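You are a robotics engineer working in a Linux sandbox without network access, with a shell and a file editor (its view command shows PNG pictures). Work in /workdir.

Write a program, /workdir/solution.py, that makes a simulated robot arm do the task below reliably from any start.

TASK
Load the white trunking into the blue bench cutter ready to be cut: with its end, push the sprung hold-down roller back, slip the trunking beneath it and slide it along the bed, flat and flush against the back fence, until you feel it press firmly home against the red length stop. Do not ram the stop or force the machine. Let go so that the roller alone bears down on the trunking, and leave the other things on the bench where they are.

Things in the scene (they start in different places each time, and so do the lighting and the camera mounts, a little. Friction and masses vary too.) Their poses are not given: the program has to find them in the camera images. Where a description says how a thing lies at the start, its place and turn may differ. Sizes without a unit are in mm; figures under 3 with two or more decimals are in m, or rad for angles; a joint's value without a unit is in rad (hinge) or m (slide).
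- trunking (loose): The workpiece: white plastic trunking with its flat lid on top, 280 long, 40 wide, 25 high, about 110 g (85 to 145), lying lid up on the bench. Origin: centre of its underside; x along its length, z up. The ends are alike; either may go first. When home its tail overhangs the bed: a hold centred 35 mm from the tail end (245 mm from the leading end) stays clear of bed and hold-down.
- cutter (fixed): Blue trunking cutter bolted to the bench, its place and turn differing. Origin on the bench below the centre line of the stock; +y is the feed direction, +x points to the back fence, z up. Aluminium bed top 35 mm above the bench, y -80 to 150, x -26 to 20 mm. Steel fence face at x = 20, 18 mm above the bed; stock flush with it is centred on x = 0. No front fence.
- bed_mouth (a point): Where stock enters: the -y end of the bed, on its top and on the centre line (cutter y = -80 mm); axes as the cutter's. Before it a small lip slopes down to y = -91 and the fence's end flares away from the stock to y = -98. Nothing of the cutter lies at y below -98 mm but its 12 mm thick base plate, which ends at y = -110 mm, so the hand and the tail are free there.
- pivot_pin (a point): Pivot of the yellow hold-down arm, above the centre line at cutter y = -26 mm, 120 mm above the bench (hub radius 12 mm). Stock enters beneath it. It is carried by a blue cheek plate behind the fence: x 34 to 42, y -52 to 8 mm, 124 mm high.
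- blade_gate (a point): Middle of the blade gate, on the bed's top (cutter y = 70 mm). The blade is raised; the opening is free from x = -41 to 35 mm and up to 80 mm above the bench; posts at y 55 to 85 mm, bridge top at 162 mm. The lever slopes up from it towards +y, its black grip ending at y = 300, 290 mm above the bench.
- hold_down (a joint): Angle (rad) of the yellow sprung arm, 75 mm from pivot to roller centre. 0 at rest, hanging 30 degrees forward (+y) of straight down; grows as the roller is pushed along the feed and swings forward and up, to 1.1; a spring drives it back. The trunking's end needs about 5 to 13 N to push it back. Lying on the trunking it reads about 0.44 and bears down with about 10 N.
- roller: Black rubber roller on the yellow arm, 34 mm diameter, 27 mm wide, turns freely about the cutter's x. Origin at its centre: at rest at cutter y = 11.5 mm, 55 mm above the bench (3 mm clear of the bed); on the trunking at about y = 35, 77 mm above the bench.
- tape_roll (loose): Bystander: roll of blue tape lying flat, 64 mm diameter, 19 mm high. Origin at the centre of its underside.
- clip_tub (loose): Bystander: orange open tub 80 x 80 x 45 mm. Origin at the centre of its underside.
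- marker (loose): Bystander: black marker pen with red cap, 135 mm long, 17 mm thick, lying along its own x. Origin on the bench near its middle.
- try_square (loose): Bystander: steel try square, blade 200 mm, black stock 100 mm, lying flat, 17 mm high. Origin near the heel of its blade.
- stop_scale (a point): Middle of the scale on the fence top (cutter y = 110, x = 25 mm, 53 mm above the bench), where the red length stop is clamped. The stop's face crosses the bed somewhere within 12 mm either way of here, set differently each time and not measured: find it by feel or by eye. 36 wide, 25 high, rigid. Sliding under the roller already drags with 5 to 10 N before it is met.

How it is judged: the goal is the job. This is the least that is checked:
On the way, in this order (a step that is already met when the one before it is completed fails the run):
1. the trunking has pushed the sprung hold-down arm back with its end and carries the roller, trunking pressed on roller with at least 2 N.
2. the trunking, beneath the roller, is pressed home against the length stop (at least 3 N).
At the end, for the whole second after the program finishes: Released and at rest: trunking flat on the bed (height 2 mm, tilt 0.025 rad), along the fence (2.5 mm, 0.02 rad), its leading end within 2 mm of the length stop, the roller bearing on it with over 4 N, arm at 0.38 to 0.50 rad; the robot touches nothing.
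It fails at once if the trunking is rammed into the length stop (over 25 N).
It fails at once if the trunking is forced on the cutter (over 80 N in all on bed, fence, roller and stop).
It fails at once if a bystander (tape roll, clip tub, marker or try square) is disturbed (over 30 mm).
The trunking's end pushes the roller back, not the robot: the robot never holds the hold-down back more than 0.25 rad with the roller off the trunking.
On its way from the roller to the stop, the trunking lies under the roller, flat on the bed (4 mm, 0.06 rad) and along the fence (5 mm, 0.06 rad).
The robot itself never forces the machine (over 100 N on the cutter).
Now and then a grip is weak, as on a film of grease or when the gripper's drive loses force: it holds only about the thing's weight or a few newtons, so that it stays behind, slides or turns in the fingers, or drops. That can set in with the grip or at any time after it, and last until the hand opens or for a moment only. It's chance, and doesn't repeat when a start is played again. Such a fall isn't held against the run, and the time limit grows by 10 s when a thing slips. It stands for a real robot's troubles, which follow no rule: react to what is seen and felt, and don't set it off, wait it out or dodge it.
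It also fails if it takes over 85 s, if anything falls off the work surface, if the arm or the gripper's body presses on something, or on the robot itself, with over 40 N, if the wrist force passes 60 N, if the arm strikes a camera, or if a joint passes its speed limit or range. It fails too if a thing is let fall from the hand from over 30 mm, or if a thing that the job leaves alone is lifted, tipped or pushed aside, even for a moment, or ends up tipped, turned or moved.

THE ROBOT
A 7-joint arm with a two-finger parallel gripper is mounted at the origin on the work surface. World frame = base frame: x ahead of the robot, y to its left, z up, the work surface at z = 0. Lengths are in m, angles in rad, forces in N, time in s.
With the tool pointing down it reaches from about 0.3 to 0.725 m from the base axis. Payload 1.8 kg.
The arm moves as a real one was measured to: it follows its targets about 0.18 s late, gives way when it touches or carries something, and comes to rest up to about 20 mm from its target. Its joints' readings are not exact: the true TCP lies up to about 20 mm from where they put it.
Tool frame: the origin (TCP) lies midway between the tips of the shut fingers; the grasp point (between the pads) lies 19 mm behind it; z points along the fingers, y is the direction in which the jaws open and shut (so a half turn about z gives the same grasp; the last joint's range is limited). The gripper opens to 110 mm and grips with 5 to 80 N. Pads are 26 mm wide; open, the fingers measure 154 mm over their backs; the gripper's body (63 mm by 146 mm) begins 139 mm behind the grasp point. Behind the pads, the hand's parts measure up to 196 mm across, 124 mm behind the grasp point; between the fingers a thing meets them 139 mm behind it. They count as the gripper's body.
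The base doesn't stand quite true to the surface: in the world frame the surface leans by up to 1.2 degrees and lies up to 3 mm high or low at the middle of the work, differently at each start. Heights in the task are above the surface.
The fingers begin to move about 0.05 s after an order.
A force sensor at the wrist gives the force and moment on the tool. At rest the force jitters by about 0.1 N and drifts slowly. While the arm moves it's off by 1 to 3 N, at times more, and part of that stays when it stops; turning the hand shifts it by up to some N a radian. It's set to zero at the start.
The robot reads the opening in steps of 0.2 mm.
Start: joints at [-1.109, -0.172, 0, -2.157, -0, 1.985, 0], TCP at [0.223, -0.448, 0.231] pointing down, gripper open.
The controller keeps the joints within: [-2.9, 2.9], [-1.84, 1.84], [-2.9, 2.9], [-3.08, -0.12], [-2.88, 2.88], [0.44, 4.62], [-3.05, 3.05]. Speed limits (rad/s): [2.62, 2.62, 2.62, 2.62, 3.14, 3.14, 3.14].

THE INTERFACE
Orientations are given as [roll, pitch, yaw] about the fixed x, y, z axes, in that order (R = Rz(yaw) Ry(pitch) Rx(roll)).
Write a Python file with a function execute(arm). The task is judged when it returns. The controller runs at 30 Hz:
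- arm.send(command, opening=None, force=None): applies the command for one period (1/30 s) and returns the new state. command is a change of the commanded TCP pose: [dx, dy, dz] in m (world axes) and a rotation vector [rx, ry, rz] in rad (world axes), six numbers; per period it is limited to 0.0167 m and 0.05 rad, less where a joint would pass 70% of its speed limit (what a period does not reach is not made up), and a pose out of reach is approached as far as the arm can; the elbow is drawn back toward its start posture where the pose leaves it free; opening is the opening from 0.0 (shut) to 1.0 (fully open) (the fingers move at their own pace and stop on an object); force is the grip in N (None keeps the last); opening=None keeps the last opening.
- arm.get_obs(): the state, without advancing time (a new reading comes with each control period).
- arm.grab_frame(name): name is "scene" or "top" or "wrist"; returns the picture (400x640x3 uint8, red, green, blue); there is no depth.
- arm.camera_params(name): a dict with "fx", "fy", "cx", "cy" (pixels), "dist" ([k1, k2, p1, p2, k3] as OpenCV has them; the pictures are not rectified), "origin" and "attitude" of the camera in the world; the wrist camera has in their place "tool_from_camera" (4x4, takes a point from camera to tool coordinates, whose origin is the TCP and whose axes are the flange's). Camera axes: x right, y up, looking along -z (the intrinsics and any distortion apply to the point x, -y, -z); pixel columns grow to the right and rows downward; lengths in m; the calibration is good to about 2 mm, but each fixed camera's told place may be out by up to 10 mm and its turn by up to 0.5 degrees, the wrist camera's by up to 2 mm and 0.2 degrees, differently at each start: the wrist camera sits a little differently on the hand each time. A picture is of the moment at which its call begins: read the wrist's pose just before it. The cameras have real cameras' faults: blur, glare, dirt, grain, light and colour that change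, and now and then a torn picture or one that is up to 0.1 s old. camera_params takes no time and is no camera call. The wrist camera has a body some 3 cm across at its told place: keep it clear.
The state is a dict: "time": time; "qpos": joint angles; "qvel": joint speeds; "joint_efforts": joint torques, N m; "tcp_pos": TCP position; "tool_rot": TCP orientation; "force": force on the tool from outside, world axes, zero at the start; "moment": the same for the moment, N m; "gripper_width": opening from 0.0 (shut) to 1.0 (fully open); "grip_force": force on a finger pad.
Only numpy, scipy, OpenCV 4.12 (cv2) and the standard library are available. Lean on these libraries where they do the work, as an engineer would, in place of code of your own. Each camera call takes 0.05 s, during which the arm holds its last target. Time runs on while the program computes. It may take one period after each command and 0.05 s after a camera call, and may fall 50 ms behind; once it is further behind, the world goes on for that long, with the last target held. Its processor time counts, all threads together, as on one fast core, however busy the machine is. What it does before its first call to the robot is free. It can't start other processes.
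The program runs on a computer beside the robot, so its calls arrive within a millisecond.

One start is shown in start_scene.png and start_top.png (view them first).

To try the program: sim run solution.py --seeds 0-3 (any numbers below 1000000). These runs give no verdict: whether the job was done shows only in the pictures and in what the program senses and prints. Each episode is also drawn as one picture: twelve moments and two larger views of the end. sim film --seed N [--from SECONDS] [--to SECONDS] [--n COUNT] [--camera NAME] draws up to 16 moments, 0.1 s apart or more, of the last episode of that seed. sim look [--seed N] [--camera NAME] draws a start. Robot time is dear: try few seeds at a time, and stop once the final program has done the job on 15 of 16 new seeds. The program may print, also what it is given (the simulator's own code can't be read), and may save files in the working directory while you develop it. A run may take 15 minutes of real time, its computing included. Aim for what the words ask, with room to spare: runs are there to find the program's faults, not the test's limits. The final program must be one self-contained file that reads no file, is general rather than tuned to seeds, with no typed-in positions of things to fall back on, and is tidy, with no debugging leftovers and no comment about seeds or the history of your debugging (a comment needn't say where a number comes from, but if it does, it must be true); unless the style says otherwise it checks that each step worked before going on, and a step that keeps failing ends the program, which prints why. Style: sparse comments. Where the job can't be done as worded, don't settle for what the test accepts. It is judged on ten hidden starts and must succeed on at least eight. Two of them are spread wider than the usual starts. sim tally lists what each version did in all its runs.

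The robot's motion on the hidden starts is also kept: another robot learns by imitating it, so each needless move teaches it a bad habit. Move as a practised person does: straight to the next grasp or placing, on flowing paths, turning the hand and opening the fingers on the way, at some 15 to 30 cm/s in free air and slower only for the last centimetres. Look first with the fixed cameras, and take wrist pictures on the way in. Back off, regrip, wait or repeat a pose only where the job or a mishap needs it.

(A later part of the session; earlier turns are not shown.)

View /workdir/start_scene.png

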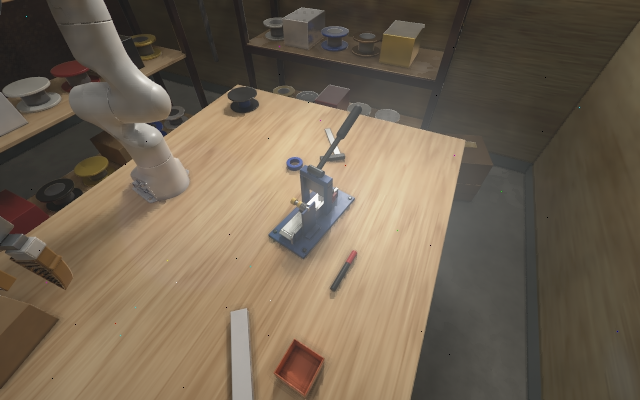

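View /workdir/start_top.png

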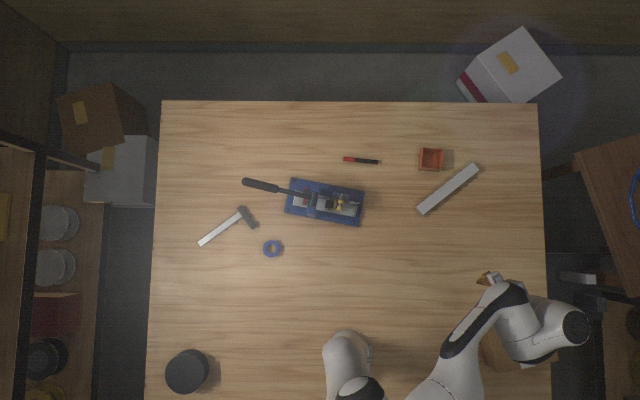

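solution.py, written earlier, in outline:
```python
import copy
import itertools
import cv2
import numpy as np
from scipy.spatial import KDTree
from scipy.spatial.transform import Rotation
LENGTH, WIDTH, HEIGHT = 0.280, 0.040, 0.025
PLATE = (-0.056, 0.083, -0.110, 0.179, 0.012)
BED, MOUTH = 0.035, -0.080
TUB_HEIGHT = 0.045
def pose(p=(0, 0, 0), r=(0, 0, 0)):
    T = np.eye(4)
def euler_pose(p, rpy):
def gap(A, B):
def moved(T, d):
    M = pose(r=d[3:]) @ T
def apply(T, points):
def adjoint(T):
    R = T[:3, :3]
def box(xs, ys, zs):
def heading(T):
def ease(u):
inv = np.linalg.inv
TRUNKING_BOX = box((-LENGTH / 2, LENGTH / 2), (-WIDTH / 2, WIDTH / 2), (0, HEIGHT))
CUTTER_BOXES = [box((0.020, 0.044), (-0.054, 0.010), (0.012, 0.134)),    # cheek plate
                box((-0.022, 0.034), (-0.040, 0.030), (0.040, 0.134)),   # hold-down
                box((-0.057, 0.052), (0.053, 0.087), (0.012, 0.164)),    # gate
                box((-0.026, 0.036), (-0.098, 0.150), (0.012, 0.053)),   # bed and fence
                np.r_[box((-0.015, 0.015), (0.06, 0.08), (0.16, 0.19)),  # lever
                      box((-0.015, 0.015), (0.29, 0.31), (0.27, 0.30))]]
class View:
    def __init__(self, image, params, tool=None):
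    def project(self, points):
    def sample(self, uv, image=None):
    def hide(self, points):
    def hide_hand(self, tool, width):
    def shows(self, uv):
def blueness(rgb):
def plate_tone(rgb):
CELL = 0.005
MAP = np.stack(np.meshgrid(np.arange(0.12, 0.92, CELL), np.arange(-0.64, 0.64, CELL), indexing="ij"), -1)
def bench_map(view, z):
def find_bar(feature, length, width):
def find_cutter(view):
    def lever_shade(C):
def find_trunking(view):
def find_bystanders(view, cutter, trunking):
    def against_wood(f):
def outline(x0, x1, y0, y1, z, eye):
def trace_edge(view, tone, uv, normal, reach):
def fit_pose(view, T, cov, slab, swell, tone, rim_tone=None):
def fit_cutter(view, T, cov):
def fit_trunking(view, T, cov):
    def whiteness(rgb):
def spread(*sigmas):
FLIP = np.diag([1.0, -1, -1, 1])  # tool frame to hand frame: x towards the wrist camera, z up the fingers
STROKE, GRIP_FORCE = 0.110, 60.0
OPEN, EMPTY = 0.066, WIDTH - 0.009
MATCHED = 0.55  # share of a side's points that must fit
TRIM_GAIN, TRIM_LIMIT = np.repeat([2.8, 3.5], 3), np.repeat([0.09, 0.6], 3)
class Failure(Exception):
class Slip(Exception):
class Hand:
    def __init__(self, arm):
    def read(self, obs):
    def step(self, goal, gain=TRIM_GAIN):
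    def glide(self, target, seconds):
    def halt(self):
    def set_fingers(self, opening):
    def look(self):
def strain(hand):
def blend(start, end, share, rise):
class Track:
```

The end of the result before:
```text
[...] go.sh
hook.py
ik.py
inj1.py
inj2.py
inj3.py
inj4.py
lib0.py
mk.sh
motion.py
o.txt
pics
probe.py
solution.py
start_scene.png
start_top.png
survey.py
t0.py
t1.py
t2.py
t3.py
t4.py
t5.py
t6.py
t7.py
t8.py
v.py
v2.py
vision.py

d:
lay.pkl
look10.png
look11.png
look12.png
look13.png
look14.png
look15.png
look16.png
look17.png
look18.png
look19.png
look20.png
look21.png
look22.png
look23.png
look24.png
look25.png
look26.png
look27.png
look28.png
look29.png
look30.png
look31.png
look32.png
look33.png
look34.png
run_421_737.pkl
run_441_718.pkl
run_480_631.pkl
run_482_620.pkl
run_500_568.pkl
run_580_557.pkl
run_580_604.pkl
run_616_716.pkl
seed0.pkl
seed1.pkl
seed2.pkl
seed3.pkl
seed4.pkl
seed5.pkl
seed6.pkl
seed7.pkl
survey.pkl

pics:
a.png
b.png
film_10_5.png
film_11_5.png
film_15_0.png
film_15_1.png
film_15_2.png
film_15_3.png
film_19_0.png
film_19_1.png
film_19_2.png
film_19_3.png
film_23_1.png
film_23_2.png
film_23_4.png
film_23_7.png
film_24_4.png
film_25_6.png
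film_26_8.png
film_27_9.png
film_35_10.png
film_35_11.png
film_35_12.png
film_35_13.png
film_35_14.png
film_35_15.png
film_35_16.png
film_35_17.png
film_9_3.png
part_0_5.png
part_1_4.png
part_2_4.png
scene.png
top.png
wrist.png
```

```bash
cd /workdir && cat dbg.py; cat > t9.py <<'E'
from solution import *; import pickle,sys,dbg
np.set_printoptions(suppress=True,linewidth=220,precision=3)
ims=[]
for tag in sys.argv[1:]:
  D=pickle.load(open(f'd/run_{tag}.pkl','rb'))
  fr={}
  for t,im,p,T,sm,hid,slab,T0,cov,r,hp,w in D['V'][:40]:
    if 'origin' not in p: continue
    v=View.__new__(View); v.image,v.params,v.T,v.hidden=cv2.imdecode(im,1),p,T,np.zeros((400,640),np.uint8)
    print(tag,t,slab[4],T0[:2,3],r[0][:2,3],heading(r[0]),r[2])
    fr.setdefault(t,[v,[]])[1].append((r[0],slab,(0,255,0)))
  for v,l in fr.values(): ims.append(dbg.draw(v,l,2))
cv2.imwrite('pics/a.png',np.vstack(ims))
E
python3 t9.py 580_604 616_716
```

View /workdir/pics/a.png

```text
from vision import *
def draw(v,items,s=2):
    im=cv2.resize(v.image[:,:,::-1],None,fx=s,fy=s,interpolation=cv2.INTER_CUBIC)
    c,_=cv2.findContours(cv2.resize(v.hidden,None,fx=s,fy=s,interpolation=0),cv2.RETR_LIST,cv2.CHAIN_APPROX_SIMPLE); cv2.drawContours(im,c,-1,(255,0,255),1)
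    for T,(x0,x1,y0,y1,z),col in items:
        P=np.array([(x0,y0,z),(x1,y0,z),(x1,y1,z),(x0,y1,z)])
        cv2.polylines(im,[np.int32(np.clip((v.project(apply(T,P))+.5)*s-.5,-9000,9000)*16)],True,col,1,cv2.LINE_AA,4)
    return im
TS=(-.14,.14,-.02,.02,.025)
def grid(ims,c):
    ims=list(ims)+[ims[0]*0]*(-len(ims)%c); return np.vstack([np.hstack(ims[i:i+c]) for i in range(0,len(ims),c)])
580_604 0.15 0.012 [0.58  0.101] [0.581 0.105] -0.23460213026044618 [1. 1. 1. 1.]
580_604 0.15 0.025 [0.452 0.47 ] [0.449 0.487] 1.8113096439349123 [0.643 0.    0.643 1.   ]
580_604 9.8833 0.025 [0.452 0.47 ] [0.452 0.493] 1.830034416422937 [0.143 0.    0.643 1.   ]
580_604 10.0333 0.025 [ 0.508 -0.352] [ 0.51  -0.355] 2.418230348118514 [1. 1. 1. 0.]
616_716 0.15 0.012 [0.618 0.213] [0.616 0.217] 0.18013589335177146 [1. 1. 1. 1.]
616_716 0.15 0.025 [ 0.596 -0.18 ] [ 0.599 -0.171] 1.5660713555211545 [1. 1. 1. 1.]
```

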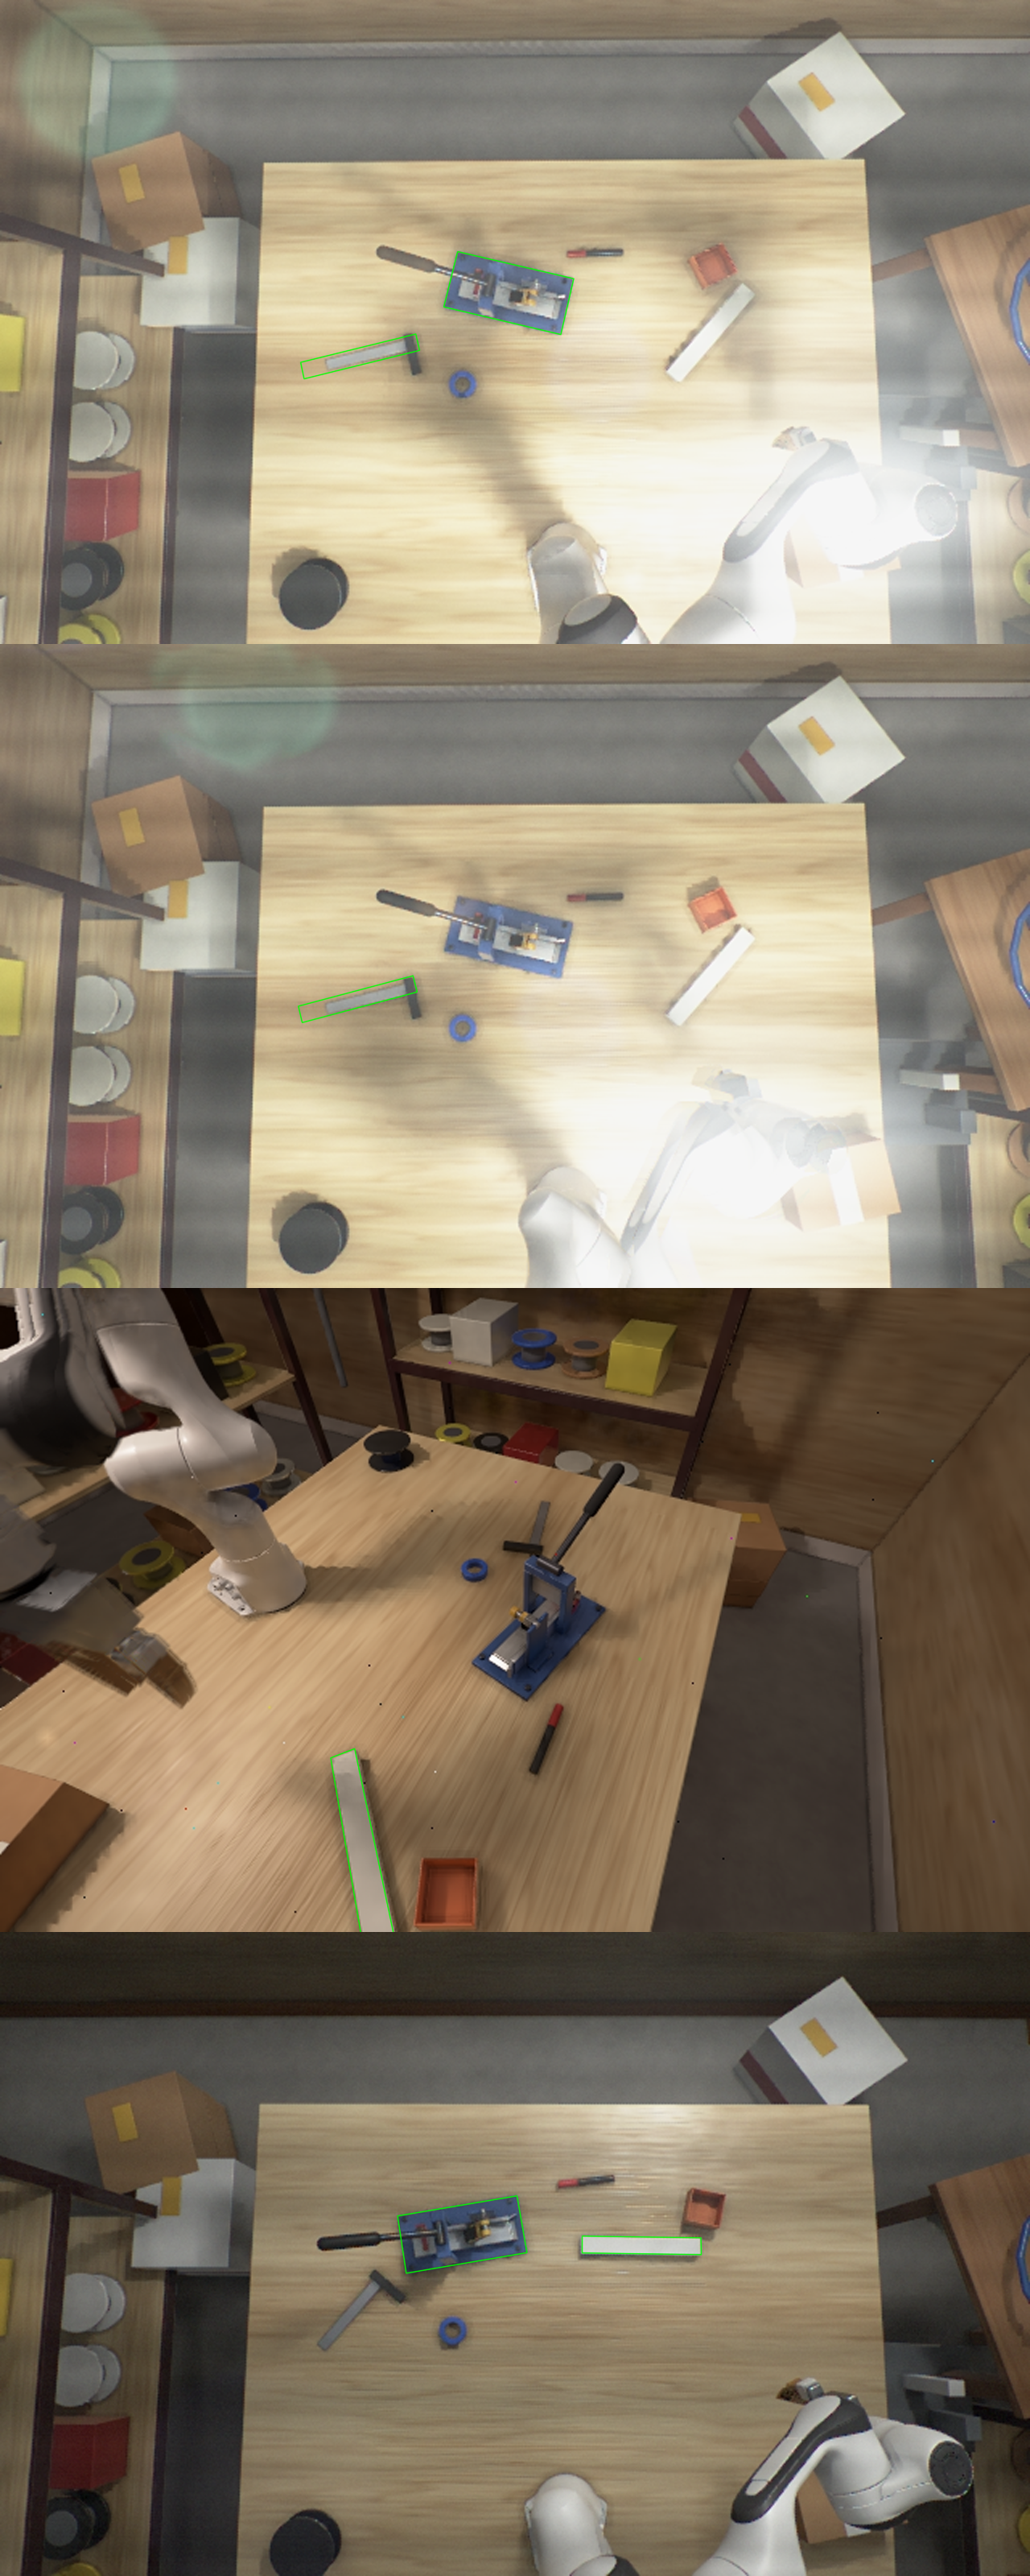

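```bash
cd /workdir && cat t3.py t7.py; sim look --seed 35 --camera top; ls -la *.png pics/top.png; python3 -c "
import cv2;print(cv2.imread('d/look11.png').shape)"
```

```text
from dbg import *; import pickle,time
np.set_printoptions(suppress=True,linewidth=200,precision=2)
ims=[]; P0=pickle.load(open('d/seed0.pkl','rb'))['top_p']
for s in list(range(8))+list(range(10,35)):
    if s<8: D=pickle.load(open(f'd/seed{s}.pkl','rb')); v=View(np.median(D['top'],0).astype(np.uint8),D['top_p'])
    else: v=View(cv2.imread(f'd/look{s}.png')[:,:,::-1].copy(),P0)
    t=time.time(); C=find_cutter(v); T=find_trunking(v); t1=time.time()
    S=spread(.006,.006,.002,.005,.005,.04)
    T,_,m=fit_trunking(v,T,S); C,_,m2=fit_cutter(v,C,S); t2=time.time(); th,tub=find_bystanders(v,C,T)
    tb=apply(inv(C),tub); near=tb[abs(tb[:,0])<.045]
    print(s,C[:3,3],round(heading(C),2),T[:3,3],round(heading(T),2),m,m2,len(tub),tb.mean(0)[:2],near[:,1].max().round(3) if len(near) else '',np.array([t1-t,t2-t1,time.time()-t2]))
    v.hidden[:]=0; im=draw(v,[(T,TS,(0,255,0)),(C,PLATE,(0,255,255)),(C,(-.02,.02,-.4,-.08,.035),(0,0,255))],1)
    for P,c in((th,(255,255,0)),(tub,(255,0,255))):
        for u in v.project(P+(0,0,.03)).round().astype(int): im[u[1],u[0]]=c
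    ims.append(im[90:300,170:560])
cv2.imwrite('pics/a.png',grid(ims,4))
L,F,_=pickle.load(open('d/survey.pkl','rb')); v=View(F[0][2],F[0][3]); C0=fit_cutter(v,find_cutter(v),S)[0]; T0=fit_trunking(v,find_trunking(v),S)[0]
ims=[]
for f in F:
    if f[1]!='wrist': continue
    v=View(f[2],f[3],f[4]); w=[o['gripper_width'] for o,_ in L if o['time']<=f[5]][-1]*.11; v.hide_hand(f[4],w); S=spread(.012,.012,.012,.025,.025,.025)
    t=time.time(); T,_,m=fit_trunking(v,T0,S); C,cv,m2=fit_cutter(v,C0,S); print(f[0],gap(T,T0)*1e3,m,gap(C,C0)*1e3,m2,np.sqrt(np.diag(cv))*1e3,round(time.time()-t,3))
    ims.append(draw(v,[(T,TS,(0,255,0)),(C,PLATE,(0,255,255))],1))
cv2.imwrite('pics/b.png',grid(ims,3))
from ik import *; import pickle,sys,os
np.set_printoptions(precision=2,suppress=True,linewidth=200)
if not os.path.exists('d/lay.pkl'):
  P0=pickle.load(open('d/seed0.pkl','rb'))['top_p']; lay=[]
  for s in list(range(8))+list(range(10,35)):
    if s<8: D=pickle.load(open(f'd/seed{s}.pkl','rb')); v=View(np.median(D['top'],0).astype(np.uint8),D['top_p'])
    else: v=View(cv2.imread(f'd/look{s}.png')[:,:,::-1].copy(),P0)
    C=find_cutter(v); T=find_trunking(v); lay.append((s,C,T,*find_bystanders(v,C,T)))
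  pickle.dump(lay,open('d/lay.pkl','wb'))
for s,C,T,th,tub in pickle.load(open('d/lay.pkl','rb')):
    j=Job.__new__(Job); j.hand=type('H',(),{})(); j.hand.pose=fk(Q0)[0]; j.cutter=Track(C,j.hand); j.loose=Track(T,j.hand); j.things,j.tub=apply(inv(C),th),apply(inv(C),tub)
    j.tilt=j.choose_end(); T=j.loose.T; g=grasp(j.tilt); j.held=inv(g)
    G=[blend(j.hand.pose,T@g,ease(t/.66),ease(t)) for t in np.linspace(0,1,100)]+[T@g]*10
    path,dur=j.plan_carry(inv(C)@T,stock(-.006,HOVER,CARRY)); W=[path(t,C) for t in np.arange(0,dur,.036)]; G+=[w@g for w in W]
    G+=[C@stock(0,y,np.interp(y,(HOVER,SEAT),(CARRY,BED)))@g for y in np.linspace(HOVER,.12,80)]
    o=''
    for k in (.01,.04):
        q=Q0.copy(); Q=[];R=[]
        for a,b in zip(G,G[1:]): q,r=step(q,gap(b,a),k); Q.append(q);R.append(r)
        Q=np.array(Q); o+=' | q3 %.2f r %.2f q4 %.2f %.2f q6 %.2f q7 %.2f'%(abs(Q[:,2]).max(),max(R),Q[:,3].min(),Q[:,3].max(),Q[:,5].max(),Q[:,6].min())
    pts=np.vstack([apply(inv(C)@w,FOOTPRINT) for w in W]); tall=box((-.02,0,.02,.04),np.linspace(-.05,.15,21),(0,))
    print('%2d tilt %.2f head %5.2f dur %.1f piv %5.2f'%(s,j.tilt,heading(T),dur,path.__defaults__[0][0,3]),o,'| tall %.3f tub %.3f th %.3f'%(distance(pts,tall).min(),distance(pts,j.tub).min(),distance(pts,j.things).min()))
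picture: /workdir/pics/look_26.png
-rw-r--r-- 1 agent agent 2764167 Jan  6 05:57 pics/top.png
-rw-r--r-- 1 agent agent  266694 Jan  1  1970 start_scene.png
-rw-r--r-- 1 agent agent  371061 Jan  1  1970 start_top.png
(400, 640, 3)
```

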